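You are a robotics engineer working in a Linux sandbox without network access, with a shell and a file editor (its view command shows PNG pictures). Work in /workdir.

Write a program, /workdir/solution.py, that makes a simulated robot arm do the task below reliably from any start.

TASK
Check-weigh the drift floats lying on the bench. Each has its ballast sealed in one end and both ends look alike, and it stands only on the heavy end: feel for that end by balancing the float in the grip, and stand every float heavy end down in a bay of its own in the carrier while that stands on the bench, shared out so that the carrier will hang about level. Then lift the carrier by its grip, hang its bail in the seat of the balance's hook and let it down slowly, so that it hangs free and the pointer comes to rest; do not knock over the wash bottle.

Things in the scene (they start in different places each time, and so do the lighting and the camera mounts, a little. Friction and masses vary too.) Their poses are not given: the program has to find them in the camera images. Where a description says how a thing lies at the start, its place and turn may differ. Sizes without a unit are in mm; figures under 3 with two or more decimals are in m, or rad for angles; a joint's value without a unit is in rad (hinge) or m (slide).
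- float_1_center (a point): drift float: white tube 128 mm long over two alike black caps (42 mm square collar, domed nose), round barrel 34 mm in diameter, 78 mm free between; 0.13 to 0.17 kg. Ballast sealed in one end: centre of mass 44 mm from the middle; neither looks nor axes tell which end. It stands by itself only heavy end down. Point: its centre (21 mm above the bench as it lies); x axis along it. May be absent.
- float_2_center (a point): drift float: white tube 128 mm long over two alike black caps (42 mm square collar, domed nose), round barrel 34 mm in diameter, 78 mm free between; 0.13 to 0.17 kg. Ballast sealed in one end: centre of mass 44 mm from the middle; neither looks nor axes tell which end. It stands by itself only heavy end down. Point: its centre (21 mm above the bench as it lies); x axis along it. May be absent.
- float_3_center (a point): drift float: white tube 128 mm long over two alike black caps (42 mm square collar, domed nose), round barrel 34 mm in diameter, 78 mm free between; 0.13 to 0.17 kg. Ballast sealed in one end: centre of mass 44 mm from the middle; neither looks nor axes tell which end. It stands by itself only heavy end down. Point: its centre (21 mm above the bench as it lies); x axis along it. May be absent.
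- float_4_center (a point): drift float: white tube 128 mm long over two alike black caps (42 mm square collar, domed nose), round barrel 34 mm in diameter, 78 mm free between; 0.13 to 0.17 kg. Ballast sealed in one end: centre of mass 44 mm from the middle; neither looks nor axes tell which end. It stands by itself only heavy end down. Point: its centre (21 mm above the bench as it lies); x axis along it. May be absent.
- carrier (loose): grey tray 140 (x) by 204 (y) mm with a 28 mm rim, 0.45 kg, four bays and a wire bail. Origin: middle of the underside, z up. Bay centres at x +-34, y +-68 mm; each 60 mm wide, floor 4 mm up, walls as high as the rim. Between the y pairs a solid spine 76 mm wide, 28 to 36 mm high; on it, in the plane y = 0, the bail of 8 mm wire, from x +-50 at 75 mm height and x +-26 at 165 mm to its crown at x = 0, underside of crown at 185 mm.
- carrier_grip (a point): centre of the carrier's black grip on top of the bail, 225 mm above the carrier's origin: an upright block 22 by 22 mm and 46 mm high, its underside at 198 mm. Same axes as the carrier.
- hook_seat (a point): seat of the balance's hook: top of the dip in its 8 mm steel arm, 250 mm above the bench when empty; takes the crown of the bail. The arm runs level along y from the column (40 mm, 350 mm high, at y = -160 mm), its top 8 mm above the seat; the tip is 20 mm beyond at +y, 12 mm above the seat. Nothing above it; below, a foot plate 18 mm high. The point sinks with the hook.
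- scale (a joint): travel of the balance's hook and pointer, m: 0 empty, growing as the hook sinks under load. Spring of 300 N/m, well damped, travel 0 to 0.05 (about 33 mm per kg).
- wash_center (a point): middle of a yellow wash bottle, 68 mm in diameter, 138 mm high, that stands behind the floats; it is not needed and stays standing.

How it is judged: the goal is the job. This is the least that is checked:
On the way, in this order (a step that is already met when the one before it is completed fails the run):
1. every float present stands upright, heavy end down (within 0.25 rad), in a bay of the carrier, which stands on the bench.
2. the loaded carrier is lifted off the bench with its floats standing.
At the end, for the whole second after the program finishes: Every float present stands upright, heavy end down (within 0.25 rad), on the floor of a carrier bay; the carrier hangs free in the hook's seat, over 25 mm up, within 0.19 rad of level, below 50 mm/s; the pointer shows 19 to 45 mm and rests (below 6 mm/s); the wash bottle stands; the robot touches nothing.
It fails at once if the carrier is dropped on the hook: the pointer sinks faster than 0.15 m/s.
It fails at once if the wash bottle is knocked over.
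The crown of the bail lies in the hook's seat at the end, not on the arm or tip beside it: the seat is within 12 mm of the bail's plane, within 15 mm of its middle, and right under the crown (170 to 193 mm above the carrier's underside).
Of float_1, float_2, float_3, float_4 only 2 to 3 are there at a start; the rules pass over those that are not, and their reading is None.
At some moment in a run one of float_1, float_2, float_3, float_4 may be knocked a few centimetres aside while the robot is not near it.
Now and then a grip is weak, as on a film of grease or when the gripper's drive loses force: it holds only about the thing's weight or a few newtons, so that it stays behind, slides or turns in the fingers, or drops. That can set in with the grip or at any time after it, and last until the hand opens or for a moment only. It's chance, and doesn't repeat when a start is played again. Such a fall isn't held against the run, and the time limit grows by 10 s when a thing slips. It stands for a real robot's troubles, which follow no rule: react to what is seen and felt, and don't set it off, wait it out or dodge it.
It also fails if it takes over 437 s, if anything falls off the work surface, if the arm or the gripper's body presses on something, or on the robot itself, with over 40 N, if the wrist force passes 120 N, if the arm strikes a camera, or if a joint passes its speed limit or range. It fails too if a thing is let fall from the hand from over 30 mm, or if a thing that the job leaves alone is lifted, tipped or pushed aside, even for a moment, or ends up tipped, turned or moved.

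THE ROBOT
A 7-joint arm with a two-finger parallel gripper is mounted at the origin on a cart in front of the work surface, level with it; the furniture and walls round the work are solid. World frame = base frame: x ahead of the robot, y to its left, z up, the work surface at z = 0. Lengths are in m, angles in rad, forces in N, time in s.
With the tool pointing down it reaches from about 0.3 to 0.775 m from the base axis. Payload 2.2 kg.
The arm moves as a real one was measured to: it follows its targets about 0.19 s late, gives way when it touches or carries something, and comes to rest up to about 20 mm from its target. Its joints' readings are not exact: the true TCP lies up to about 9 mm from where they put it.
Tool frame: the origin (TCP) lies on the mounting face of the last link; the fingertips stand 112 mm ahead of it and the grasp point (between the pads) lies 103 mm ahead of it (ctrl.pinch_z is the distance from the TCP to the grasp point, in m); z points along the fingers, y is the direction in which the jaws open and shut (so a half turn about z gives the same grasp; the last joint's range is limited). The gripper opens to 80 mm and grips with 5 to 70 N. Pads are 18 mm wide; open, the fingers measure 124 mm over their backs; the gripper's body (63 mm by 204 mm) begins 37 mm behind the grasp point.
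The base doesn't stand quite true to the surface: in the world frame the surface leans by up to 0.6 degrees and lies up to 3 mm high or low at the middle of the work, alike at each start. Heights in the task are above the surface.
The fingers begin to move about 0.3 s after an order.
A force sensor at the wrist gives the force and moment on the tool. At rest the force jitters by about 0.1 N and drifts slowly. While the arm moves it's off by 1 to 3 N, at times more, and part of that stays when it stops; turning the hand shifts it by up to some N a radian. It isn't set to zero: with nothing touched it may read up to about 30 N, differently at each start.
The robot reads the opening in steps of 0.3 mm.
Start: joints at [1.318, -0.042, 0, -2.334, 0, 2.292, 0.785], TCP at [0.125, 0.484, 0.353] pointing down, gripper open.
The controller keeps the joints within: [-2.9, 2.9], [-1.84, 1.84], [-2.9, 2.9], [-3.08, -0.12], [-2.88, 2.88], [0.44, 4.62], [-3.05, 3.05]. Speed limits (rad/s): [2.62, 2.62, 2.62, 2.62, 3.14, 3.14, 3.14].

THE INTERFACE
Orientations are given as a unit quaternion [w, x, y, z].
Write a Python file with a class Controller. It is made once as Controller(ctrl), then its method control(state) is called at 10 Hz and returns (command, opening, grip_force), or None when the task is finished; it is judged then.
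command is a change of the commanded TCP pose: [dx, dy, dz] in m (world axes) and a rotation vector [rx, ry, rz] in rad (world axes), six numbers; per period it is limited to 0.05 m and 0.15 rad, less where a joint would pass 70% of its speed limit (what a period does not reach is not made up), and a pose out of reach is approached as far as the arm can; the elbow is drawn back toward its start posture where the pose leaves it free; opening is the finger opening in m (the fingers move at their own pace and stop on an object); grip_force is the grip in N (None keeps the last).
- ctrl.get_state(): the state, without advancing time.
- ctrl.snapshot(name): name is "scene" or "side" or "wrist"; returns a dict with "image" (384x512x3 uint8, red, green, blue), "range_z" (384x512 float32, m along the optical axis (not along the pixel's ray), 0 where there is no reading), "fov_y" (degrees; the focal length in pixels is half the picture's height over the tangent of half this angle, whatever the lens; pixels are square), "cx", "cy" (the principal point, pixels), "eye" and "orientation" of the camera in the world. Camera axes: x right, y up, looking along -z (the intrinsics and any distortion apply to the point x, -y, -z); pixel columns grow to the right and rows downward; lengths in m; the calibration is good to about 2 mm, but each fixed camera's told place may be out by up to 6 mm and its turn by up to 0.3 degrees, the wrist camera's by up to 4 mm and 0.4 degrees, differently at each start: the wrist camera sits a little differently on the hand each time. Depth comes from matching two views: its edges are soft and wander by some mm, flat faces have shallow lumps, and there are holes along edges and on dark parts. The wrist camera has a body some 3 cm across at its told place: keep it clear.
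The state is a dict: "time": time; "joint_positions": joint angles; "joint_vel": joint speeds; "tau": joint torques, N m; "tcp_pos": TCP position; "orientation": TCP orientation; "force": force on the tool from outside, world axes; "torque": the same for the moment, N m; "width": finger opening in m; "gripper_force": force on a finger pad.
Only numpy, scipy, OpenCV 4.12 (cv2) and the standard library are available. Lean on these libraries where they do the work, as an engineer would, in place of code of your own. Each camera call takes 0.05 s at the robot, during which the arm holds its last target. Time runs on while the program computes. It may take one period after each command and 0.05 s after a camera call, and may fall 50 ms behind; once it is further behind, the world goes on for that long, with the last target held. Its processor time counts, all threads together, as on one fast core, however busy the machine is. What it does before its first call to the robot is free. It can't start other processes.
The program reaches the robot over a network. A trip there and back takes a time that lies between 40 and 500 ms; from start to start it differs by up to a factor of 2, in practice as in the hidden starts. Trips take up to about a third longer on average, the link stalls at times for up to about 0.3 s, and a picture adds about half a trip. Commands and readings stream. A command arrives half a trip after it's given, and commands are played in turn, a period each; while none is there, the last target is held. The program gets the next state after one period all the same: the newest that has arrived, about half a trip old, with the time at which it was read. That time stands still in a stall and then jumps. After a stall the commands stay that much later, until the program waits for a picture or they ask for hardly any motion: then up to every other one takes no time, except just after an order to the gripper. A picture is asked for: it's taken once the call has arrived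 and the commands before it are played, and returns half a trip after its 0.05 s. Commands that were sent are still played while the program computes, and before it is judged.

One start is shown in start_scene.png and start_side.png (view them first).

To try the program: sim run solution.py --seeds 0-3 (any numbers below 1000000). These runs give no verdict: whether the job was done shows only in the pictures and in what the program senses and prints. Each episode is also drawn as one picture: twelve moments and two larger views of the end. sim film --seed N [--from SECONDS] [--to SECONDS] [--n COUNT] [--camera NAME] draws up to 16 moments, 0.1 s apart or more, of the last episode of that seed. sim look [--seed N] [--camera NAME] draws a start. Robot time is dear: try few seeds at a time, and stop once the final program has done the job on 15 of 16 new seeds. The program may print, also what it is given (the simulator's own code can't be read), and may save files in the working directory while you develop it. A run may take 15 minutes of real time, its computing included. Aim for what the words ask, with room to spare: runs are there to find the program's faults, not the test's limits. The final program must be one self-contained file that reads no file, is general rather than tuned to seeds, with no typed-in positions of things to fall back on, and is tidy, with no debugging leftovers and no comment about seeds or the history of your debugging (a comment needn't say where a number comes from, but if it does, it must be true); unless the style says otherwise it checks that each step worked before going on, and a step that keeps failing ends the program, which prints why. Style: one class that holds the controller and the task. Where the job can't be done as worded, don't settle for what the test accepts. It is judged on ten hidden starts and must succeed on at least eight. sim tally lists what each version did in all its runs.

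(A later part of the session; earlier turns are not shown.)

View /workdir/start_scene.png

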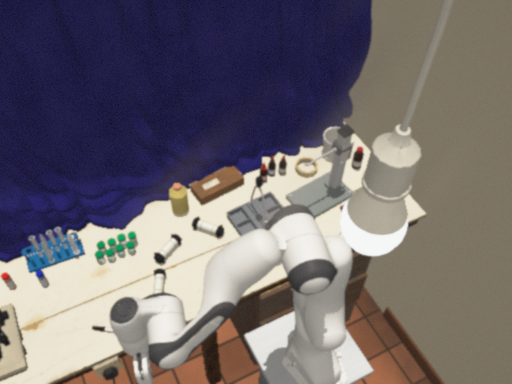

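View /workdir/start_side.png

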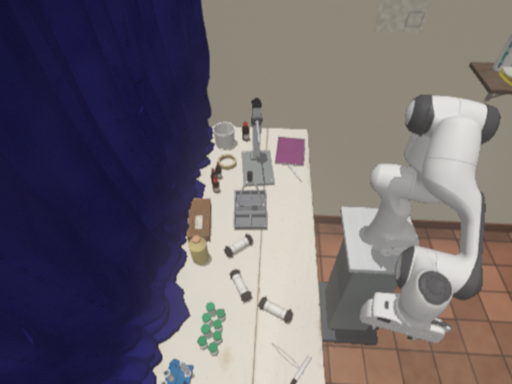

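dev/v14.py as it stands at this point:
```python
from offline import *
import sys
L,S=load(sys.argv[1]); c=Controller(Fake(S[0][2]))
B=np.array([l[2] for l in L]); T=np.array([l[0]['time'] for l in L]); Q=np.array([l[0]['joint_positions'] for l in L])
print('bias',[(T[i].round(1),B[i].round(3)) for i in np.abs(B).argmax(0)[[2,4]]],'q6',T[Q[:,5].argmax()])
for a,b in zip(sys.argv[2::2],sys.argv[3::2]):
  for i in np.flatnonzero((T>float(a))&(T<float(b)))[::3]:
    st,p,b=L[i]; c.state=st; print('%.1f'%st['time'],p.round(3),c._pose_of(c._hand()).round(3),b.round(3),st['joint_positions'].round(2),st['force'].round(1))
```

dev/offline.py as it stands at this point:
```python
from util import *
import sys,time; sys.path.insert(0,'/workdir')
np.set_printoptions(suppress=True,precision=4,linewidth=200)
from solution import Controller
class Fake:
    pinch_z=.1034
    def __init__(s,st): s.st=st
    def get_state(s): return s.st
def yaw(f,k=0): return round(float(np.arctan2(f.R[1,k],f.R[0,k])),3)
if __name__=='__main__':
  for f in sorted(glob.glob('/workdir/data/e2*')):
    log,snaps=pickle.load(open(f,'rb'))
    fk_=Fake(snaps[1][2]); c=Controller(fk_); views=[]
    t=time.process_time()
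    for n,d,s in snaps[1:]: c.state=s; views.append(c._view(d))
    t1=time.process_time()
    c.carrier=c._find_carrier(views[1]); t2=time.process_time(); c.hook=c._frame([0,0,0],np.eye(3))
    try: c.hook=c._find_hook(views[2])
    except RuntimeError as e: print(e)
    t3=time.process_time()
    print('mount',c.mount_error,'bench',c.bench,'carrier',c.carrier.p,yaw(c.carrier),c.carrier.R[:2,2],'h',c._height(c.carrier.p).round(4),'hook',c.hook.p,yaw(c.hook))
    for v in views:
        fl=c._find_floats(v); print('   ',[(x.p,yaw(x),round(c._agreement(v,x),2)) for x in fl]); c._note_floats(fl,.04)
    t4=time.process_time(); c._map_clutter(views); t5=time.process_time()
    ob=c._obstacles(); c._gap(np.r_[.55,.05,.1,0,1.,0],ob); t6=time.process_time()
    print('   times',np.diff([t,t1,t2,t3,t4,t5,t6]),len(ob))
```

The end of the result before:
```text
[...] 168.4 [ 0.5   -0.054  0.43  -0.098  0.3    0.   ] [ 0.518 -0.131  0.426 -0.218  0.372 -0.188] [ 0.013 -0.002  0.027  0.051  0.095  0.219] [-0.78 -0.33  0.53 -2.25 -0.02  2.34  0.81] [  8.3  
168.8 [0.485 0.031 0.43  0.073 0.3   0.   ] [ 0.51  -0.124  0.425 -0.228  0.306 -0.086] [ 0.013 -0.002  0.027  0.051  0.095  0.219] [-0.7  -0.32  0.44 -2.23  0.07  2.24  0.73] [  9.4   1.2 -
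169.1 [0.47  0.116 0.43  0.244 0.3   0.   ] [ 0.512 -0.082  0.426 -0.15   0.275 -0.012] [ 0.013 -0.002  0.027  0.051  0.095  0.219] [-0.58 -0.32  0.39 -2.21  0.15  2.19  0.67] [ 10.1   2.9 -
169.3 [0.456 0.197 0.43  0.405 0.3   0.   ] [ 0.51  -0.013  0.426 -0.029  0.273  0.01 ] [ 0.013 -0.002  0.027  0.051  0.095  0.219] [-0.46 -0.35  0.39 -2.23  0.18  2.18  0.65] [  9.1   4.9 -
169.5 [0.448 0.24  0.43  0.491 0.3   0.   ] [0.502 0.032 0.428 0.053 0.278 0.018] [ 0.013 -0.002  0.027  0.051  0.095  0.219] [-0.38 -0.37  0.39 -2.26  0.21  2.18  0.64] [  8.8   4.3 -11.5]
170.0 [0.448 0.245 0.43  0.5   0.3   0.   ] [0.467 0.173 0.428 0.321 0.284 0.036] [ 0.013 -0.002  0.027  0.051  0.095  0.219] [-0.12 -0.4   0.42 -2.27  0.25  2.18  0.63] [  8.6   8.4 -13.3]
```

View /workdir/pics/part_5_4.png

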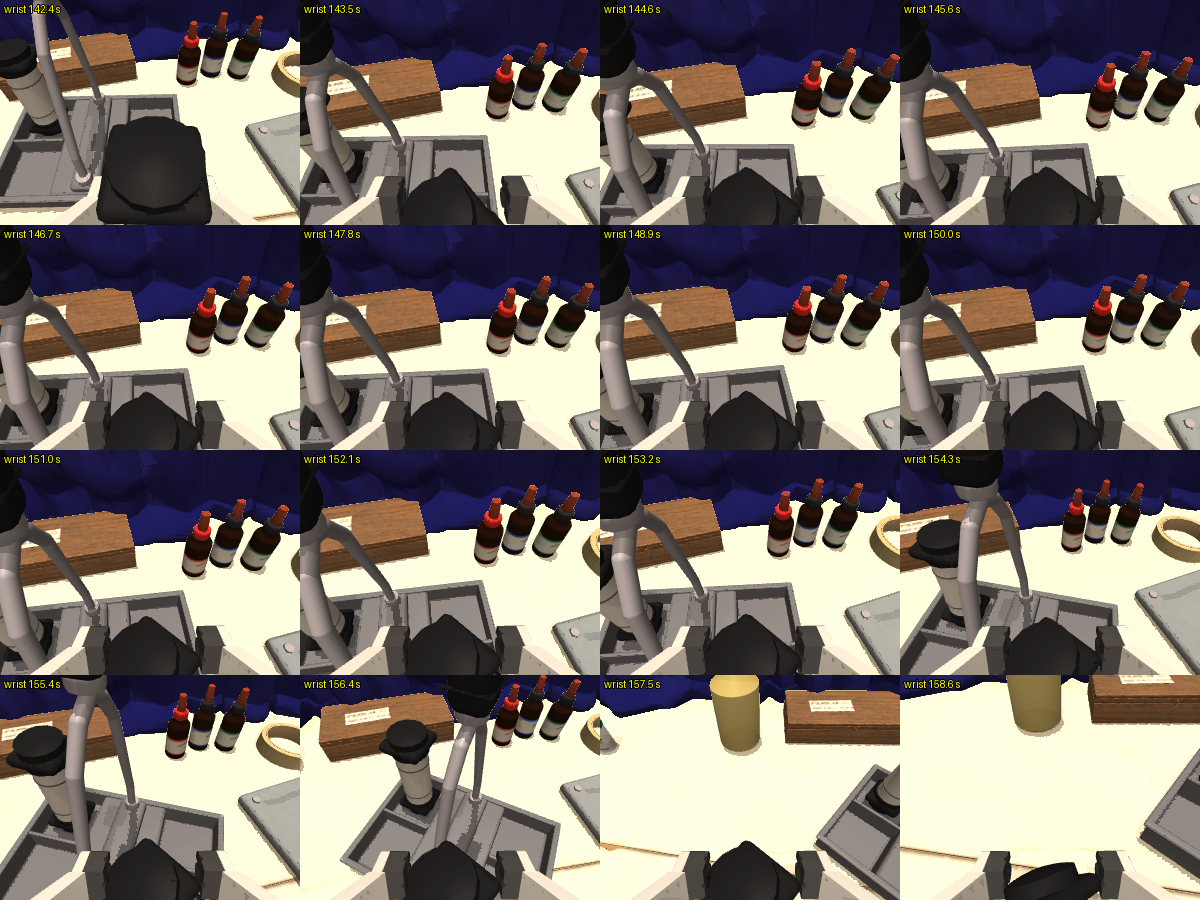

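```bash
cd /workdir/dev; python3 v14.py 55072 107 117 121 130 | cut -c1-175; python3 v14.py 55072 26 33 | cut -c1-175
```

```text
bias [(np.float64(114.7), array([ 0.033, -0.016,  0.04 , -0.033, -0.111,  0.217])), (np.float64(129.5), array([ 0.008, -0.009,  0.034,  0.056,  0.182,  0.114]))] q6 56.2083
107.0 [ 0.468  0.357  0.07   1.827 -0.005  0.   ] [ 0.468  0.356  0.022  1.828 -0.011 -0.003] [ 0.018 -0.02   0.03  -0.103  0.056  0.181] [ 0.66  0.64 -0.   -2.04 -0.02  2.67 
107.3 [ 0.468  0.357  0.08   1.827 -0.005  0.   ] [ 0.471  0.358  0.024  1.828 -0.009 -0.009] [ 0.018 -0.02   0.03  -0.103  0.056  0.181] [ 0.66  0.64 -0.01 -2.03 -0.02  2.67 
107.6 [ 0.468  0.357  0.073  1.827 -0.005  0.   ] [ 0.477  0.363  0.046  1.828 -0.002 -0.026] [ 0.018 -0.02   0.03  -0.103  0.056  0.181] [ 0.66  0.6  -0.01 -2.03 -0.02  2.65 
107.9 [ 0.468  0.357  0.059  1.827 -0.005  0.   ] [ 0.479  0.365  0.068  1.828 -0.001 -0.028] [ 0.018 -0.02   0.03  -0.103  0.056  0.181] [ 0.66  0.55 -0.01 -2.03 -0.02  2.61 
108.2 [ 0.468  0.357  0.055  1.827 -0.005  0.   ] [ 0.477  0.363  0.069  1.828 -0.003 -0.025] [ 0.018 -0.02   0.03  -0.103  0.056  0.181] [ 0.66  0.55 -0.01 -2.04 -0.02  2.61 
108.5 [ 0.468  0.357  0.055  1.827 -0.005  0.   ] [ 0.473  0.36   0.062  1.828 -0.008 -0.013] [ 0.018 -0.02   0.03  -0.103  0.056  0.181] [ 0.66  0.55 -0.01 -2.05 -0.02  2.61 
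108.8 [ 0.468  0.357  0.055  1.827 -0.005  0.   ] [ 0.47   0.358  0.053  1.828 -0.013 -0.   ] [ 0.018 -0.02   0.03  -0.103  0.056  0.181] [ 0.66  0.57 -0.01 -2.05 -0.02  2.61 
109.1 [ 0.468  0.357  0.055  1.827 -0.005  0.   ] [ 0.47   0.358  0.052  1.828 -0.013  0.   ] [ 0.018 -0.02   0.03  -0.103  0.056  0.181] [ 0.66  0.57 -0.01 -2.05 -0.02  2.61 
109.4 [ 0.468  0.357  0.055  1.827 -0.005  0.   ] [ 0.47   0.358  0.052  1.828 -0.013  0.   ] [ 0.018 -0.02   0.03  -0.103  0.056  0.181] [ 0.66  0.57 -0.01 -2.05 -0.02  2.61 
109.7 [ 0.468  0.357  0.055  1.827 -0.005  0.   ] [ 0.47   0.358  0.052  1.828 -0.013  0.   ] [ 0.018 -0.02   0.03  -0.103  0.056  0.181] [ 0.66  0.57 -0.01 -2.05 -0.02  2.61 
110.0 [ 0.468  0.357  0.055  1.827 -0.005  0.   ] [ 0.47   0.358  0.052  1.828 -0.013  0.   ] [ 0.018 -0.02   0.03  -0.103  0.056  0.181] [ 0.66  0.57 -0.01 -2.05 -0.02  2.61 
111.0 [ 0.467  0.357  0.056  1.917 -0.005  0.   ] [ 0.47   0.358  0.052  1.828 -0.013  0.   ] [ 0.018 -0.02   0.03  -0.103  0.056  0.181] [ 0.66  0.57 -0.01 -2.05 -0.02  2.61 
111.3 [ 0.466  0.357  0.058  2.141 -0.005  0.   ] [ 0.47   0.358  0.052  1.828 -0.013  0.   ] [ 0.018 -0.02   0.03  -0.103  0.056  0.181] [ 0.66  0.57 -0.01 -2.05 -0.02  2.61 
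111.6 [ 0.465  0.357  0.06   2.411 -0.004  0.   ] [ 0.47   0.358  0.052  1.856 -0.015 -0.   ] [ 0.018 -0.02   0.03  -0.103  0.056  0.181] [ 0.66  0.57 -0.   -2.05 -0.02  2.61 
111.9 [ 0.463  0.357  0.062  2.681 -0.004  0.   ] [0.466 0.363 0.052 2.024 0.    0.005] [ 0.018 -0.02   0.03  -0.103  0.056  0.181] [ 0.63  0.57  0.03 -2.05 -0.03  2.61 -0.56]
112.2 [ 0.462  0.357  0.064  2.95  -0.003  0.   ] [0.465 0.364 0.053 2.281 0.031 0.005] [ 0.018 -0.02   0.03  -0.103  0.056  0.181] [ 0.56  0.57  0.1  -2.05 -0.05  2.61 -0.82]
112.5 [ 0.46   0.357  0.067  3.22  -0.003  0.   ] [0.459 0.363 0.053 2.555 0.061 0.014] [ 0.018 -0.02   0.03  -0.103  0.056  0.181] [ 0.5   0.57  0.16 -2.05 -0.06  2.58 -1.08]
112.8 [ 0.459  0.357  0.069  3.49  -0.003  0.   ] [0.453 0.362 0.054 2.808 0.091 0.015] [ 0.018 -0.02   0.03  -0.103  0.056  0.181] [ 0.46  0.57  0.2  -2.04 -0.07  2.54 -1.33]
113.1 [ 0.458  0.357  0.071  3.714 -0.002  0.   ] [0.449 0.36  0.056 3.084 0.121 0.007] [ 0.018 -0.02   0.03  -0.103  0.056  0.181] [ 0.43  0.57  0.23 -2.03 -0.09  2.49 -1.59]
113.4 [ 0.457  0.357  0.071  3.804 -0.002  0.   ] [ 0.446  0.359  0.058 -2.966  0.144 -0.006] [ 0.018 -0.02   0.03  -0.103  0.056  0.181] [ 0.41  0.57  0.25 -2.02 -0.11  2.45 
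113.7 [ 0.457  0.357  0.071  3.804 -0.002  0.   ] [ 0.443  0.356  0.06  -2.673  0.166 -0.029] [ 0.018 -0.02   0.03  -0.103  0.056  0.181] [ 0.4   0.57  0.27 -2.01 -0.13  2.4  
114.7 [ 0.457  0.357  0.07   3.804 -0.002  0.   ] [ 0.442  0.353  0.061 -2.506  0.173 -0.036] [ 0.033 -0.016  0.04  -0.033 -0.111  0.217] [ 0.43  0.57  0.24 -2.01 -0.13  2.38 
115.0 [ 0.457  0.357  0.059  3.804 -0.002  0.   ] [ 0.442  0.352  0.061 -2.507  0.173 -0.036] [ 0.033 -0.016  0.04  -0.033 -0.111  0.217] [ 0.43  0.56  0.24 -2.01 -0.13  2.38 
115.3 [ 0.457  0.357  0.043  3.804 -0.002  0.   ] [ 0.449  0.355  0.063 -2.498  0.135 -0.035] [ 0.033 -0.016  0.04  -0.033 -0.111  0.217] [ 0.44  0.56  0.23 -2.02 -0.13  2.43 
115.6 [ 0.457  0.357  0.039  3.804 -0.002  0.   ] [ 0.459  0.359  0.064 -2.477  0.028 -0.021] [ 0.033 -0.016  0.04  -0.033 -0.111  0.217] [ 0.47  0.54  0.18 -2.06 -0.14  2.57 
115.9 [ 0.457  0.357  0.039  3.804 -0.002  0.   ] [ 0.456  0.355  0.056 -2.473  0.024 -0.012] [ 0.033 -0.016  0.04  -0.033 -0.111  0.217] [ 0.5   0.55  0.16 -2.08 -0.14  2.59 
116.2 [ 0.457  0.357  0.039  3.804 -0.002  0.   ] [ 0.456  0.354  0.048 -2.469  0.024 -0.007] [ 0.033 -0.016  0.04  -0.033 -0.111  0.217] [ 0.51  0.56  0.14 -2.08 -0.14  2.61 
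116.5 [ 0.457  0.357  0.039  3.804 -0.002  0.   ] [ 0.456  0.353  0.046 -2.466  0.024 -0.003] [ 0.033 -0.016  0.04  -0.033 -0.111  0.217] [ 0.53  0.57  0.13 -2.08 -0.13  2.62 
116.8 [ 0.457  0.357  0.039  3.804 -0.002  0.   ] [ 0.456  0.354  0.046 -2.465  0.024 -0.002] [ 0.034 -0.013  0.033 -0.018 -0.133  0.203] [ 0.53  0.57  0.12 -2.08 -0.13  2.62 
121.1 [ 0.457  0.357  0.012  3.804 -0.002  0.   ] [ 0.456  0.356  0.022 -2.479 -0.004 -0.001] [ 0.035 -0.013  0.033 -0.022 -0.135  0.202] [ 0.63  0.62  0.03 -2.08 -0.04  2.7  
121.4 [ 0.457  0.357  0.018  3.804 -0.002  0.   ] [ 0.456  0.356  0.022 -2.479 -0.005 -0.001] [ 0.035 -0.013  0.033 -0.022 -0.135  0.202] [ 0.63  0.62  0.03 -2.08 -0.04  2.7  
121.7 [ 0.457  0.357  0.018  3.804 -0.002  0.   ] [ 0.456  0.356  0.022 -2.479 -0.006 -0.   ] [ 0.035 -0.013  0.033 -0.022 -0.135  0.202] [ 0.63  0.62  0.03 -2.08 -0.04  2.7  
122.0 [ 0.457  0.357  0.018  3.804 -0.002  0.   ] [ 0.456  0.356  0.022 -2.479 -0.007  0.   ] [ 0.035 -0.013  0.033 -0.022 -0.135  0.202] [ 0.63  0.62  0.03 -2.08 -0.04  2.71 
122.3 [ 0.457  0.357  0.018  3.804 -0.002  0.   ] [ 0.456  0.356  0.022 -2.479 -0.007 -0.   ] [ 0.035 -0.013  0.033 -0.022 -0.135  0.202] [ 0.63  0.62  0.03 -2.08 -0.04  2.71 
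122.6 [ 0.457  0.357  0.018  3.804 -0.002  0.   ] [ 0.456  0.356  0.022 -2.479 -0.007 -0.001] [ 0.035 -0.013  0.033 -0.022 -0.135  0.202] [ 0.63  0.62  0.03 -2.08 -0.03  2.71 
122.9 [ 0.457  0.357  0.018  3.804 -0.002  0.   ] [ 0.456  0.356  0.022 -2.479 -0.007 -0.001] [ 0.035 -0.013  0.033 -0.022 -0.135  0.202] [ 0.63  0.62  0.03 -2.08 -0.03  2.71 
123.2 [ 0.457  0.357  0.018  3.804 -0.002  0.   ] [ 0.456  0.356  0.022 -2.479 -0.007 -0.001] [ 0.035 -0.013  0.033 -0.022 -0.135  0.202] [ 0.64  0.62  0.02 -2.08 -0.03  2.71 
123.5 [ 0.457  0.357  0.043  3.804 -0.002  0.   ] [ 0.456  0.356  0.022 -2.479 -0.007 -0.001] [ 0.035 -0.013  0.033 -0.022 -0.135  0.202] [ 0.64  0.62  0.02 -2.08 -0.03  2.71 
123.8 [ 0.457  0.357  0.098  3.804 -0.002  0.   ] [ 0.456  0.356  0.022 -2.479 -0.007 -0.001] [ 0.035 -0.013  0.033 -0.022 -0.135  0.202] [ 0.64  0.62  0.02 -2.08 -0.03  2.71 
124.1 [ 0.457  0.357  0.123  3.804 -0.002  0.   ] [ 0.457  0.357  0.023 -2.479 -0.009 -0.001] [ 0.035 -0.013  0.033 -0.022 -0.135  0.202] [ 0.64  0.62  0.02 -2.08 -0.03  2.71 
124.4 [ 0.458  0.357  0.123  3.717 -0.016  0.   ] [ 0.465  0.362  0.056 -2.479 -0.027  0.002] [ 0.035 -0.013  0.033 -0.022 -0.135  0.202] [ 0.64  0.55  0.02 -2.08 -0.03  2.66 
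124.7 [ 0.459  0.358  0.123  3.499 -0.049  0.   ] [ 0.469  0.365  0.107 -2.48  -0.032  0.004] [ 0.035 -0.013  0.033 -0.022 -0.135  0.202] [ 0.64  0.45  0.02 -2.08 -0.03  2.56 
125.0 [ 0.46   0.359  0.123  3.237 -0.09   0.   ] [ 0.465  0.363  0.122 -2.495 -0.033 -0.003] [ 0.035 -0.013  0.033 -0.022 -0.135  0.202] [ 0.64  0.41  0.02 -2.1  -0.01  2.54 
125.3 [ 0.461  0.36   0.123  2.975 -0.13   0.   ] [ 0.466  0.363  0.121 -2.623 -0.047 -0.02 ] [ 0.035 -0.013  0.033 -0.022 -0.135  0.202] [ 0.66  0.41  0.   -2.11  0.02  2.57 
125.6 [ 0.463  0.361  0.123  2.713 -0.171  0.   ] [ 0.469  0.368  0.119 -2.872 -0.104 -0.051] [ 0.035 -0.013  0.033 -0.022 -0.135  0.202] [ 0.7   0.41 -0.04 -2.14  0.05  2.66 
125.9 [ 0.464  0.362  0.123  2.451 -0.211  0.   ] [ 0.472  0.371  0.12  -3.139 -0.152 -0.092] [ 0.035 -0.013  0.033 -0.022 -0.135  0.202] [ 0.78  0.41 -0.11 -2.17  0.05  2.75 
126.2 [ 0.465  0.363  0.123  2.19  -0.252  0.   ] [ 0.474  0.373  0.123  2.871 -0.187 -0.135] [ 0.035 -0.013  0.033 -0.022 -0.135  0.202] [ 0.89  0.41 -0.21 -2.19  0.02  2.8  
126.5 [ 0.467  0.364  0.123  1.928 -0.292  0.   ] [ 0.475  0.373  0.128  2.608 -0.215 -0.172] [ 0.035 -0.013  0.033 -0.022 -0.135  0.202] [ 1.03  0.41 -0.34 -2.19 -0.04  2.82 
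126.8 [ 0.468  0.365  0.123  1.666 -0.332  0.   ] [ 0.476  0.372  0.127  2.337 -0.233 -0.22 ] [ 0.035 -0.013  0.033 -0.022 -0.135  0.202] [ 1.16  0.44 -0.47 -2.19 -0.09  2.82 
127.1 [ 0.469  0.366  0.123  1.404 -0.373  0.   ] [ 0.479  0.372  0.126  2.07  -0.238 -0.259] [ 0.035 -0.013  0.033 -0.022 -0.135  0.202] [ 1.26  0.48 -0.57 -2.16 -0.11  2.77 
127.4 [ 0.47   0.367  0.123  1.142 -0.413  0.   ] [ 0.484  0.372  0.126  1.796 -0.244 -0.276] [ 0.035 -0.013  0.033 -0.022 -0.135  0.202] [ 1.32  0.52 -0.62 -2.1  -0.11  2.65 
127.7 [ 0.472  0.368  0.123  0.881 -0.454  0.   ] [ 0.489  0.37   0.127  1.54  -0.258 -0.292] [ 0.035 -0.013  0.033 -0.022 -0.135  0.202] [ 1.32  0.56 -0.63 -2.02 -0.11  2.51 
128.0 [ 0.473  0.369  0.123  0.706 -0.481  0.   ] [ 0.49   0.369  0.128  1.29  -0.267 -0.304] [ 0.035 -0.013  0.033 -0.022 -0.135  0.202] [ 1.32  0.6  -0.63 -1.94 -0.08  2.37 
128.3 [ 0.473  0.369  0.123  0.662 -0.487  0.   ] [ 0.495  0.365  0.129  1.003 -0.274 -0.306] [ 0.035 -0.013  0.033 -0.022 -0.135  0.202] [ 1.27  0.64 -0.61 -1.83 -0.02  2.2  
128.6 [ 0.473  0.369  0.123  0.662 -0.487  0.   ] [ 0.498  0.363  0.128  0.779 -0.28  -0.297] [ 0.035 -0.013  0.033 -0.022 -0.135  0.202] [ 1.2   0.68 -0.56 -1.74  0.03  2.08 
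129.6 [ 0.473  0.369  0.118  0.662 -0.487  0.   ] [ 0.501  0.366  0.121  0.645 -0.281 -0.273] [ 0.008 -0.009  0.034  0.056  0.182  0.114] [ 1.08  0.69 -0.44 -1.67  0.02  2.02 
129.9 [ 0.473  0.369  0.096  0.662 -0.484  0.   ] [ 0.501  0.366  0.121  0.645 -0.281 -0.273] [ 0.008 -0.009  0.034  0.056  0.182  0.114] [ 1.08  0.69 -0.44 -1.67  0.02  2.02 
bias [(np.float64(114.7), array([ 0.033, -0.016,  0.04 , -0.033, -0.111,  0.217])), (np.float64(129.5), array([ 0.008, -0.009,  0.034,  0.056,  0.182,  0.114]))] q6 56.2083
26.0 [0.541 0.167 0.061 1.059 0.004 0.   ] [0.556 0.181 0.053 0.406 0.001 0.002] [ 0.003  0.004 -0.     0.004 -0.006 -0.015] [ 0.27  0.56  0.05 -2.07 -0.04  2.63  0.72] [  7.5
26.3 [0.536 0.163 0.062 1.324 0.003 0.   ] [0.554 0.177 0.051 0.66  0.001 0.008] [ 0.003  0.004 -0.     0.004 -0.006 -0.015] [ 0.21  0.56  0.09 -2.08 -0.08  2.64  0.49] [  7.2
26.6 [0.532 0.16  0.063 1.59  0.002 0.   ] [0.551 0.174 0.05  0.924 0.004 0.013] [ 0.003  0.004 -0.     0.004 -0.006 -0.015] [ 0.16  0.55  0.13 -2.1  -0.12  2.64  0.24] [  5.7
26.9 [0.528 0.156 0.065 1.855 0.001 0.   ] [0.547 0.171 0.052 1.167 0.007 0.015] [ 0.003  0.004 -0.     0.004 -0.006 -0.015] [ 0.12  0.54  0.17 -2.11 -0.15  2.64  0.01] [  4.6
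27.2 [ 0.523  0.152  0.066  2.12  -0.     0.   ] [0.542 0.167 0.053 1.454 0.012 0.017] [ 0.003  0.004 -0.     0.004 -0.006 -0.015] [ 0.08  0.53  0.2  -2.13 -0.18  2.64 -0.26] 
27.5 [ 0.519  0.148  0.067  2.385 -0.002  0.   ] [0.539 0.165 0.054 1.578 0.012 0.016] [ 0.003  0.004 -0.     0.004 -0.006 -0.015] [ 0.07  0.53  0.21 -2.14 -0.19  2.64 -0.37] 
27.8 [ 0.515  0.144  0.069  2.65  -0.003  0.   ] [0.535 0.162 0.055 1.838 0.018 0.015] [ 0.003  0.004 -0.     0.004 -0.006 -0.015] [ 0.04  0.52  0.24 -2.16 -0.21  2.64 -0.62] 
28.1 [ 0.51   0.141  0.07   2.915 -0.004  0.   ] [0.53  0.158 0.057 2.109 0.022 0.012] [ 0.003  0.004 -0.     0.004 -0.006 -0.015] [ 0.01  0.51  0.26 -2.18 -0.23  2.64 -0.89] 
28.4 [ 0.506  0.137  0.071  3.181 -0.005  0.   ] [0.526 0.154 0.058 2.36  0.024 0.008] [ 0.003  0.004 -0.     0.004 -0.006 -0.015] [-0.02  0.5   0.28 -2.2  -0.24  2.64 -1.13] 
28.7 [ 0.503  0.134  0.072  3.357 -0.005  0.   ] [0.521 0.15  0.059 2.647 0.026 0.003] [ 0.003  0.004 -0.     0.004 -0.006 -0.015] [-0.04  0.48  0.3  -2.22 -0.26  2.65 -1.41] 
29.0 [ 0.503  0.134  0.072  3.402 -0.006  0.   ] [ 0.517  0.146  0.061  2.875  0.026 -0.002] [ 0.003  0.004 -0.     0.004 -0.006 -0.015] [-0.06  0.47  0.31 -2.23 -0.27  2.65 -
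29.3 [ 0.503  0.134  0.072  3.402 -0.006  0.   ] [ 0.513  0.143  0.062  3.123  0.024 -0.008] [ 0.003  0.004 -0.     0.004 -0.006 -0.015] [-0.08  0.46  0.32 -2.25 -0.28  2.66 -
30.5 [ 0.503  0.134  0.065  3.402 -0.006  0.   ] [ 0.508  0.138  0.063 -2.904  0.018 -0.007] [ 0.003  0.004 -0.     0.004 -0.006 -0.015] [-0.07  0.44  0.3  -2.28 -0.27  2.67 -
30.8 [ 0.503  0.134  0.048  3.402 -0.006  0.   ] [ 0.508  0.138  0.063 -2.905  0.019 -0.007] [ 0.003  0.004 -0.     0.004 -0.006 -0.015] [-0.06  0.44  0.3  -2.28 -0.27  2.67 -
31.1 [ 0.503  0.134  0.04   3.402 -0.006  0.   ] [ 0.508  0.137  0.061 -2.905  0.018 -0.005] [ 0.003  0.004 -0.     0.004 -0.006 -0.015] [-0.04  0.44  0.27 -2.28 -0.25  2.68 -
31.4 [ 0.503  0.134  0.04   3.402 -0.006  0.   ] [ 0.505  0.136  0.053 -2.904  0.013  0.002] [ 0.003  0.004 -0.     0.004 -0.006 -0.015] [ 0.01  0.45  0.23 -2.29 -0.24  2.71 -
31.7 [ 0.503  0.134  0.04   3.402 -0.006  0.   ] [ 0.502  0.135  0.04  -2.904  0.015  0.   ] [ 0.003  0.004 -0.     0.004 -0.006 -0.015] [ 0.04  0.48  0.19 -2.29 -0.23  2.74 -
32.0 [ 0.503  0.134  0.04   3.402 -0.006  0.   ] [ 0.502  0.135  0.037 -2.905  0.016 -0.001] [ 0.003  0.004 -0.     0.004 -0.006 -0.015] [ 0.06  0.48  0.18 -2.29 -0.21  2.74 -
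32.3 [ 0.503  0.134  0.04   3.402 -0.006  0.   ] [ 0.502  0.135  0.037 -2.904  0.016 -0.001] [ 0.003  0.004 -0.     0.004 -0.006 -0.015] [ 0.08  0.48  0.16 -2.29 -0.19  2.74 -
32.6 [ 0.503  0.134  0.04   3.402 -0.006  0.   ] [ 0.502  0.135  0.036 -2.904  0.017 -0.001] [ 0.003  0.004 -0.     0.004 -0.006 -0.015] [ 0.1   0.48  0.15 -2.29 -0.17  2.75 -
32.9 [ 0.503  0.134  0.04   3.402 -0.006  0.   ] [ 0.502  0.135  0.036 -2.904  0.017 -0.001] [ 0.003  0.004 -0.     0.004 -0.006 -0.015] [ 0.11  0.48  0.13 -2.29 -0.16  2.75 -
```

```bash
cd /workdir/dev; python3 - <<'EOF'
from offline import *
L,S=load('55072'); last=np.zeros(6)
for st,p,b in L:
    if np.linalg.norm(b[3:]-last[3:])>.03: print(round(st['time'],1),b.round(3),p.round(2))
    last=b
EOF
python3 v14.py 55072 56 60 64 73 96 101| cut -c1-185
```

```text
45.5 [ 0.004  0.001 -0.    -0.011 -0.007 -0.01 ] [ 0.53  0.14  0.06  0.27 -0.48  0.  ]
70.4 [ 0.014 -0.025  0.037 -0.128  0.079  0.191] [ 0.54  0.14  0.21  1.82 -0.12  0.  ]
72.9 [ 0.012 -0.023  0.039 -0.097  0.089  0.188] [ 0.54  0.14  0.14  1.8  -0.12  0.  ]
92.9 [ 0.006 -0.     0.028  0.048  0.076  0.19 ] [ 0.51 -0.12  0.43 -0.23  0.3   0.  ]
99.1 [ 0.017 -0.019  0.031 -0.091  0.044  0.222] [ 0.47  0.36  0.12  1.85 -0.    0.  ]
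101.2 [ 0.018 -0.02   0.03  -0.103  0.056  0.181] [ 0.47  0.36  0.06  1.83 -0.01  0.  ]
114.7 [ 0.033 -0.016  0.04  -0.033 -0.111  0.217] [ 0.46  0.36  0.07  3.8  -0.    0.  ]
129.5 [ 0.008 -0.009  0.034  0.056  0.182  0.114] [ 0.47  0.37  0.12  0.66 -0.49  0.  ]
131.6 [ 0.013 -0.006  0.034  0.096  0.152  0.113] [ 0.47  0.37  0.06  0.66 -0.48  0.  ]
149.7 [ 0.021 -0.003  0.026 -0.108  0.061  0.194] [ 0.46 -0.2   0.14 -0.03  1.09  0.  ]
152.9 [ 0.02  -0.006  0.023 -0.139  0.074  0.173] [ 0.53 -0.21  0.13 -0.02  1.09  0.  ]
167.9 [ 0.013 -0.002  0.027  0.051  0.095  0.219] [ 0.51 -0.12  0.43 -0.23  0.3   0.  ]
178.8 [ 0.011 -0.005  0.03   0.09   0.06   0.175] [ 0.56 -0.14  0.27 -0.04  0.01 -0.  ]
bias [(np.float64(114.7), array([ 0.033, -0.016,  0.04 , -0.033, -0.111,  0.217])), (np.float64(129.5), array([ 0.008, -0.009,  0.034,  0.056,  0.182,  0.114]))] q6 56.2083
56.1 [0.522 0.139 0.137 0.26  1.071 0.   ] [ 0.522  0.14   0.132  0.26   1.06  -0.005] [ 0.004  0.001 -0.    -0.011 -0.007 -0.01 ] [ 0.36  0.61 -0.09 -2.58 -0.    4.25  0.84] [  6.4   4
56.4 [0.524 0.139 0.137 0.26  0.986 0.   ] [ 0.522  0.14   0.132  0.26   1.06  -0.005] [ 0.004  0.001 -0.    -0.011 -0.007 -0.01 ] [ 0.36  0.61 -0.09 -2.58 -0.    4.25  0.84] [  6.    4
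56.7 [0.528 0.14  0.138 0.26  0.825 0.   ] [ 0.522  0.14   0.132  0.26   1.06  -0.005] [ 0.004  0.001 -0.    -0.011 -0.007 -0.01 ] [ 0.35  0.61 -0.09 -2.58 -0.    4.25  0.84] [  6.1   4
57.0 [0.531 0.141 0.139 0.26  0.711 0.   ] [ 0.523  0.14   0.125  0.261  1.019 -0.007] [ 0.004  0.001 -0.    -0.011 -0.007 -0.01 ] [ 0.35  0.6  -0.08 -2.57 -0.    4.19  0.84] [  5.5   5
57.3 [0.532 0.141 0.139 0.26  0.683 0.   ] [ 0.531  0.142  0.122  0.258  0.89  -0.01 ] [ 0.004  0.001 -0.    -0.011 -0.007 -0.01 ] [ 0.34  0.52 -0.08 -2.57 -0.    3.98  0.83] [  7.5   4
57.6 [0.532 0.141 0.139 0.26  0.683 0.   ] [ 0.535  0.143  0.131  0.256  0.748 -0.01 ] [ 0.004  0.001 -0.    -0.011 -0.007 -0.01 ] [ 0.34  0.41 -0.08 -2.57 -0.    3.72  0.82] [  6.9   5
58.6 [0.532 0.141 0.132 0.26  0.683 0.   ] [ 0.534  0.143  0.132  0.255  0.698 -0.011] [ 0.004  0.001 -0.    -0.011 -0.007 -0.01 ] [ 0.34  0.38 -0.07 -2.57  0.    3.64  0.81] [  7.5   5
58.9 [0.532 0.141 0.115 0.26  0.683 0.   ] [ 0.534  0.143  0.132  0.255  0.698 -0.011] [ 0.004  0.001 -0.    -0.011 -0.007 -0.01 ] [ 0.34  0.38 -0.07 -2.57  0.    3.64  0.81] [  7.7   5
59.2 [0.532 0.141 0.107 0.26  0.683 0.   ] [ 0.534  0.143  0.132  0.255  0.698 -0.01 ] [ 0.004  0.001 -0.    -0.011 -0.007 -0.01 ] [ 0.33  0.38 -0.07 -2.57  0.    3.64  0.81] [  7.7   5
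59.5 [0.532 0.141 0.107 0.26  0.683 0.   ] [ 0.531  0.142  0.123  0.254  0.681 -0.009] [ 0.004  0.001 -0.    -0.011 -0.007 -0.01 ] [ 0.33  0.39 -0.06 -2.56  0.    3.64  0.81] [  7.6   5
59.8 [0.532 0.141 0.107 0.26  0.683 0.   ] [ 0.529  0.142  0.106  0.255  0.667 -0.01 ] [ 0.004  0.001 -0.    -0.011 -0.007 -0.01 ] [ 0.33  0.44 -0.06 -2.55  0.    3.66  0.81] [  6.7   5
64.0 [0.532 0.141 0.085 0.26  0.683 0.   ] [ 0.533  0.141  0.089  0.252  0.694 -0.003] [ 0.005  0.001 -0.    -0.002 -0.017  0.003] [ 0.29  0.52 -0.03 -2.52  0.01  3.73  0.8 ] [  7.2   5
64.3 [0.532 0.141 0.085 0.26  0.683 0.   ] [ 0.533  0.141  0.085  0.252  0.689 -0.004] [ 0.005  0.001 -0.    -0.002 -0.017  0.003] [ 0.29  0.52 -0.02 -2.52  0.01  3.73  0.8 ] [  7.5   5
64.6 [0.531 0.141 0.086 0.26  0.683 0.   ] [ 0.533  0.141  0.085  0.252  0.689 -0.003] [ 0.005  0.001 -0.    -0.002 -0.017  0.003] [ 0.29  0.52 -0.02 -2.52  0.01  3.73  0.8 ] [  7.3   5
64.9 [0.522 0.139 0.096 0.26  0.683 0.   ] [ 0.533  0.141  0.085  0.252  0.689 -0.003] [ 0.005  0.001 -0.    -0.002 -0.017  0.003] [ 0.29  0.52 -0.02 -2.52  0.01  3.73  0.8 ] [  7.6   5
65.2 [0.51  0.136 0.113 0.26  0.683 0.   ] [ 0.533  0.141  0.085  0.253  0.689 -0.003] [ 0.005  0.001 -0.    -0.002 -0.017  0.003] [ 0.28  0.52 -0.02 -2.52  0.01  3.73  0.8 ] [  7.7   5
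65.5 [0.504 0.134 0.12  0.26  0.683 0.   ] [ 0.533  0.141  0.085  0.253  0.69  -0.003] [ 0.005  0.001 -0.    -0.002 -0.017  0.003] [ 0.28  0.52 -0.02 -2.52  0.01  3.73  0.8 ] [  7.5   5
65.8 [0.504 0.134 0.142 0.26  0.683 0.   ] [ 0.53   0.14   0.093  0.252  0.697 -0.003] [ 0.005  0.001 -0.    -0.002 -0.017  0.003] [ 0.28  0.5  -0.02 -2.54  0.01  3.73  0.8 ] [  8.2   4
66.1 [0.504 0.134 0.19  0.26  0.683 0.   ] [ 0.519  0.138  0.11   0.252  0.706 -0.002] [ 0.005  0.001 -0.    -0.002 -0.017  0.003] [ 0.28  0.43 -0.02 -2.59  0.01  3.73  0.8 ] [  7.5   5
66.4 [0.504 0.134 0.212 0.26  0.683 0.   ] [ 0.515  0.137  0.117  0.252  0.712 -0.001] [ 0.005  0.001 -0.    -0.002 -0.017  0.003] [ 0.28  0.41 -0.02 -2.61  0.01  3.73  0.8 ] [  7.2   5
66.7 [0.506 0.134 0.212 0.331 0.646 0.   ] [ 0.52   0.138  0.143  0.252  0.717 -0.   ] [ 0.005  0.001 -0.    -0.002 -0.017  0.003] [ 0.28  0.33 -0.02 -2.62  0.01  3.67  0.79] [  7.9   4
67.0 [0.509 0.135 0.212 0.508 0.555 0.   ] [0.522 0.139 0.194 0.254 0.719 0.001] [ 0.005  0.001 -0.    -0.002 -0.017  0.003] [ 0.28  0.16 -0.02 -2.65  0.01  3.53  0.79] [  7.7   4.8 -10
67.3 [0.514 0.137 0.212 0.721 0.446 0.   ] [ 0.516  0.139  0.211  0.294  0.711 -0.013] [ 0.005  0.001 -0.    -0.002 -0.017  0.003] [ 0.26  0.1  -0.02 -2.67 -0.06  3.48  0.8 ] [  7.7   5
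67.6 [0.518 0.138 0.212 0.933 0.336 0.   ] [0.508 0.143 0.208 0.36  0.67  0.015] [ 0.005  0.001 -0.    -0.002 -0.017  0.003] [ 0.02  0.09  0.11 -2.64 -0.57  3.42  1.14] [  7.5   5.8 -11
67.9 [0.523 0.139 0.212 1.146 0.227 0.   ] [ 0.501  0.143  0.194  0.438  0.583 -0.01 ] [ 0.005  0.001 -0.    -0.002 -0.017  0.003] [-0.56  0.13  0.64 -2.59 -0.86  3.3   1.3 ] [  7.1   5
68.2 [0.527 0.14  0.212 1.358 0.117 0.   ] [ 0.499  0.144  0.183  0.543  0.493 -0.034] [ 0.005  0.001 -0.    -0.002 -0.017  0.003] [-0.95  0.24  1.05 -2.56 -0.88  3.13  1.17] [  6.8   6
68.5 [0.532 0.141 0.212 1.571 0.008 0.   ] [ 0.512  0.147  0.184  0.798  0.381 -0.061] [ 0.005  0.001 -0.    -0.002 -0.017  0.003] [-1.11  0.42  1.26 -2.46 -0.78  2.87  0.78] [  7.5   7
68.8 [ 0.536  0.142  0.212  1.748 -0.084  0.   ] [ 0.517  0.15   0.184  1.005  0.289 -0.073] [ 0.005  0.001 -0.    -0.002 -0.017  0.003] [-1.09  0.49  1.28 -2.4  -0.72  2.7   0.52] [  6
69.1 [ 0.537  0.143  0.212  1.819 -0.12   0.   ] [ 0.52   0.159  0.183  1.217  0.195 -0.088] [ 0.005  0.001 -0.    -0.002 -0.017  0.003] [-1.01  0.49  1.26 -2.33 -0.68  2.58  0.31] [  4
69.4 [ 0.537  0.143  0.212  1.819 -0.12   0.   ] [ 0.525  0.166  0.177  1.435  0.103 -0.103] [ 0.005  0.001 -0.    -0.002 -0.017  0.003] [-0.9   0.48  1.18 -2.28 -0.68  2.5   0.11] [  3
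70.5 [ 0.537  0.142  0.206  1.817 -0.12   0.   ] [ 0.528  0.167  0.178  1.624 -0.028 -0.116] [ 0.014 -0.025  0.037 -0.128  0.079  0.191] [-0.64  0.34  0.95 -2.25 -0.55  2.49 -0.13] [  3
70.8 [ 0.536  0.141  0.184  1.809 -0.12   0.   ] [ 0.528  0.166  0.178  1.623 -0.029 -0.116] [ 0.014 -0.025  0.037 -0.128  0.079  0.191] [-0.64  0.34  0.95 -2.25 -0.55  2.49 -0.13] [  3
71.1 [ 0.536  0.14   0.156  1.8   -0.12   0.   ] [ 0.531  0.153  0.185  1.733 -0.075 -0.061] [ 0.014 -0.025  0.037 -0.128  0.079  0.191] [-0.61  0.32  0.92 -2.22 -0.5   2.4  -0.3 ] [  2
71.3 [ 0.536  0.14   0.145  1.796 -0.12   0.   ] [ 0.541  0.141  0.199  1.807 -0.131 -0.031] [ 0.014 -0.025  0.037 -0.128  0.079  0.191] [-0.53  0.29  0.83 -2.17 -0.48  2.33 -0.4 ] [  2
71.7 [ 0.536  0.14   0.145  1.796 -0.12   0.   ] [ 0.536  0.139  0.176  1.815 -0.143 -0.004] [ 0.014 -0.025  0.037 -0.128  0.079  0.191] [-0.4   0.3   0.7  -2.18 -0.48  2.35 -0.4 ] [  2
72.0 [ 0.536  0.14   0.145  1.796 -0.12   0.   ] [ 0.536  0.137  0.154  1.817 -0.138  0.002] [ 0.014 -0.025  0.037 -0.128  0.079  0.191] [-0.31  0.33  0.59 -2.18 -0.49  2.4  -0.4 ] [  2
72.3 [ 0.536  0.14   0.145  1.796 -0.12   0.   ] [ 0.537  0.137  0.147  1.819 -0.149 -0.   ] [ 0.014 -0.025  0.037 -0.128  0.079  0.191] [-0.24  0.34  0.52 -2.18 -0.48  2.41 -0.4 ] [  2
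72.6 [ 0.536  0.14   0.145  1.796 -0.12   0.   ] [ 0.538  0.138  0.143  1.807 -0.149 -0.001] [ 0.014 -0.025  0.037 -0.128  0.079  0.191] [-0.18  0.34  0.46 -2.18 -0.46  2.43 -0.4 ] [  1
72.9 [ 0.536  0.14   0.145  1.796 -0.12   0.   ] [ 0.538  0.139  0.143  1.798 -0.152 -0.002] [ 0.012 -0.023  0.039 -0.097  0.089  0.188] [-0.12  0.33  0.4  -2.18 -0.44  2.43 -0.41] [  2
96.1 [0.449 0.252 0.411 0.584 0.281 0.   ] [0.442 0.249 0.426 0.445 0.304 0.039] [ 0.006 -0.     0.028  0.048  0.076  0.19 ] [ 0.3  -0.35  0.19 -2.27  0.11  2.23  0.76] [  7.9   6.2 -12
96.4 [0.452 0.269 0.363 0.794 0.234 0.   ] [0.442 0.249 0.426 0.445 0.305 0.04 ] [ 0.006 -0.     0.028  0.048  0.076  0.19 ] [ 0.3  -0.35  0.18 -2.27  0.11  2.23  0.76] [  8.1   6.4 -13
96.7 [0.456 0.291 0.305 1.047 0.178 0.   ] [0.442 0.252 0.423 0.477 0.302 0.039] [ 0.006 -0.     0.028  0.048  0.076  0.19 ] [ 0.33 -0.34  0.17 -2.27  0.11  2.24  0.74] [  7.7   6.4 -12
97.0 [0.46  0.312 0.248 1.299 0.122 0.   ] [0.447 0.268 0.389 0.653 0.28  0.034] [ 0.006 -0.     0.028  0.048  0.076  0.19 ] [ 0.39 -0.26  0.12 -2.28  0.14  2.29  0.57] [  6.8   7.3 -13
97.2 [0.465 0.333 0.191 1.552 0.065 0.   ] [0.45  0.289 0.337 0.869 0.249 0.035] [ 0.006 -0.     0.028  0.048  0.076  0.19 ] [ 0.45 -0.15  0.09 -2.28  0.18  2.35  0.34] [  7.9   8.5 -12
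97.6 [0.468 0.351 0.143 1.762 0.018 0.   ] [0.45  0.313 0.27  1.16  0.212 0.027] [ 0.006 -0.     0.028  0.048  0.076  0.19 ] [ 0.5  -0.    0.08 -2.28  0.21  2.43  0.05] [  3.7   7.6 -13
97.8 [ 0.469  0.358  0.123  1.846 -0.     0.   ] [0.452 0.331 0.224 1.373 0.187 0.017] [ 0.006 -0.     0.028  0.048  0.076  0.19 ] [ 0.52  0.12  0.08 -2.24  0.21  2.47 -0.14] [  4.7   7
98.2 [ 0.469  0.358  0.123  1.846 -0.     0.   ] [0.454 0.359 0.159 1.656 0.161 0.005] [ 0.006 -0.     0.028  0.048  0.076  0.19 ] [ 0.54  0.3   0.11 -2.17  0.19  2.54 -0.38] [  3.2   9
99.2 [ 0.469  0.358  0.118  1.845 -0.001  0.   ] [ 0.459  0.377  0.121  1.817  0.143 -0.008] [ 0.017 -0.019  0.031 -0.091  0.044  0.222] [ 0.55  0.41  0.12 -2.11  0.15  2.58 -0.5 ] [  1
99.5 [ 0.469  0.358  0.095  1.838 -0.002  0.   ] [ 0.459  0.377  0.121  1.817  0.143 -0.008] [ 0.017 -0.019  0.031 -0.091  0.044  0.222] [ 0.55  0.41  0.12 -2.11  0.15  2.58 -0.5 ] [  2
99.8 [ 0.468  0.357  0.067  1.83  -0.004  0.   ] [ 0.469  0.362  0.12   1.874  0.035 -0.037] [ 0.017 -0.019  0.031 -0.091  0.044  0.222] [ 0.61  0.42  0.05 -2.1   0.    2.56 -0.44] [  2
100.1 [ 0.468  0.357  0.055  1.827 -0.005  0.   ] [ 0.468  0.359  0.109  1.881  0.015 -0.026] [ 0.017 -0.019  0.031 -0.091  0.044  0.222] [ 0.62  0.44  0.03 -2.1  -0.01  2.56 -0.43] [  
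100.4 [ 0.468  0.357  0.055  1.827 -0.005  0.   ] [ 0.466  0.357  0.078  1.872  0.007 -0.015] [ 0.017 -0.019  0.031 -0.091  0.044  0.222] [ 0.63  0.5   0.02 -2.09 -0.02  2.6  -0.42] [  
100.7 [ 0.468  0.357  0.055  1.827 -0.005  0.   ] [ 0.466  0.357  0.059  1.868  0.005 -0.013] [ 0.017 -0.019  0.031 -0.091  0.044  0.222] [ 0.64  0.55  0.02 -2.08 -0.02  2.64 -0.42] [
```

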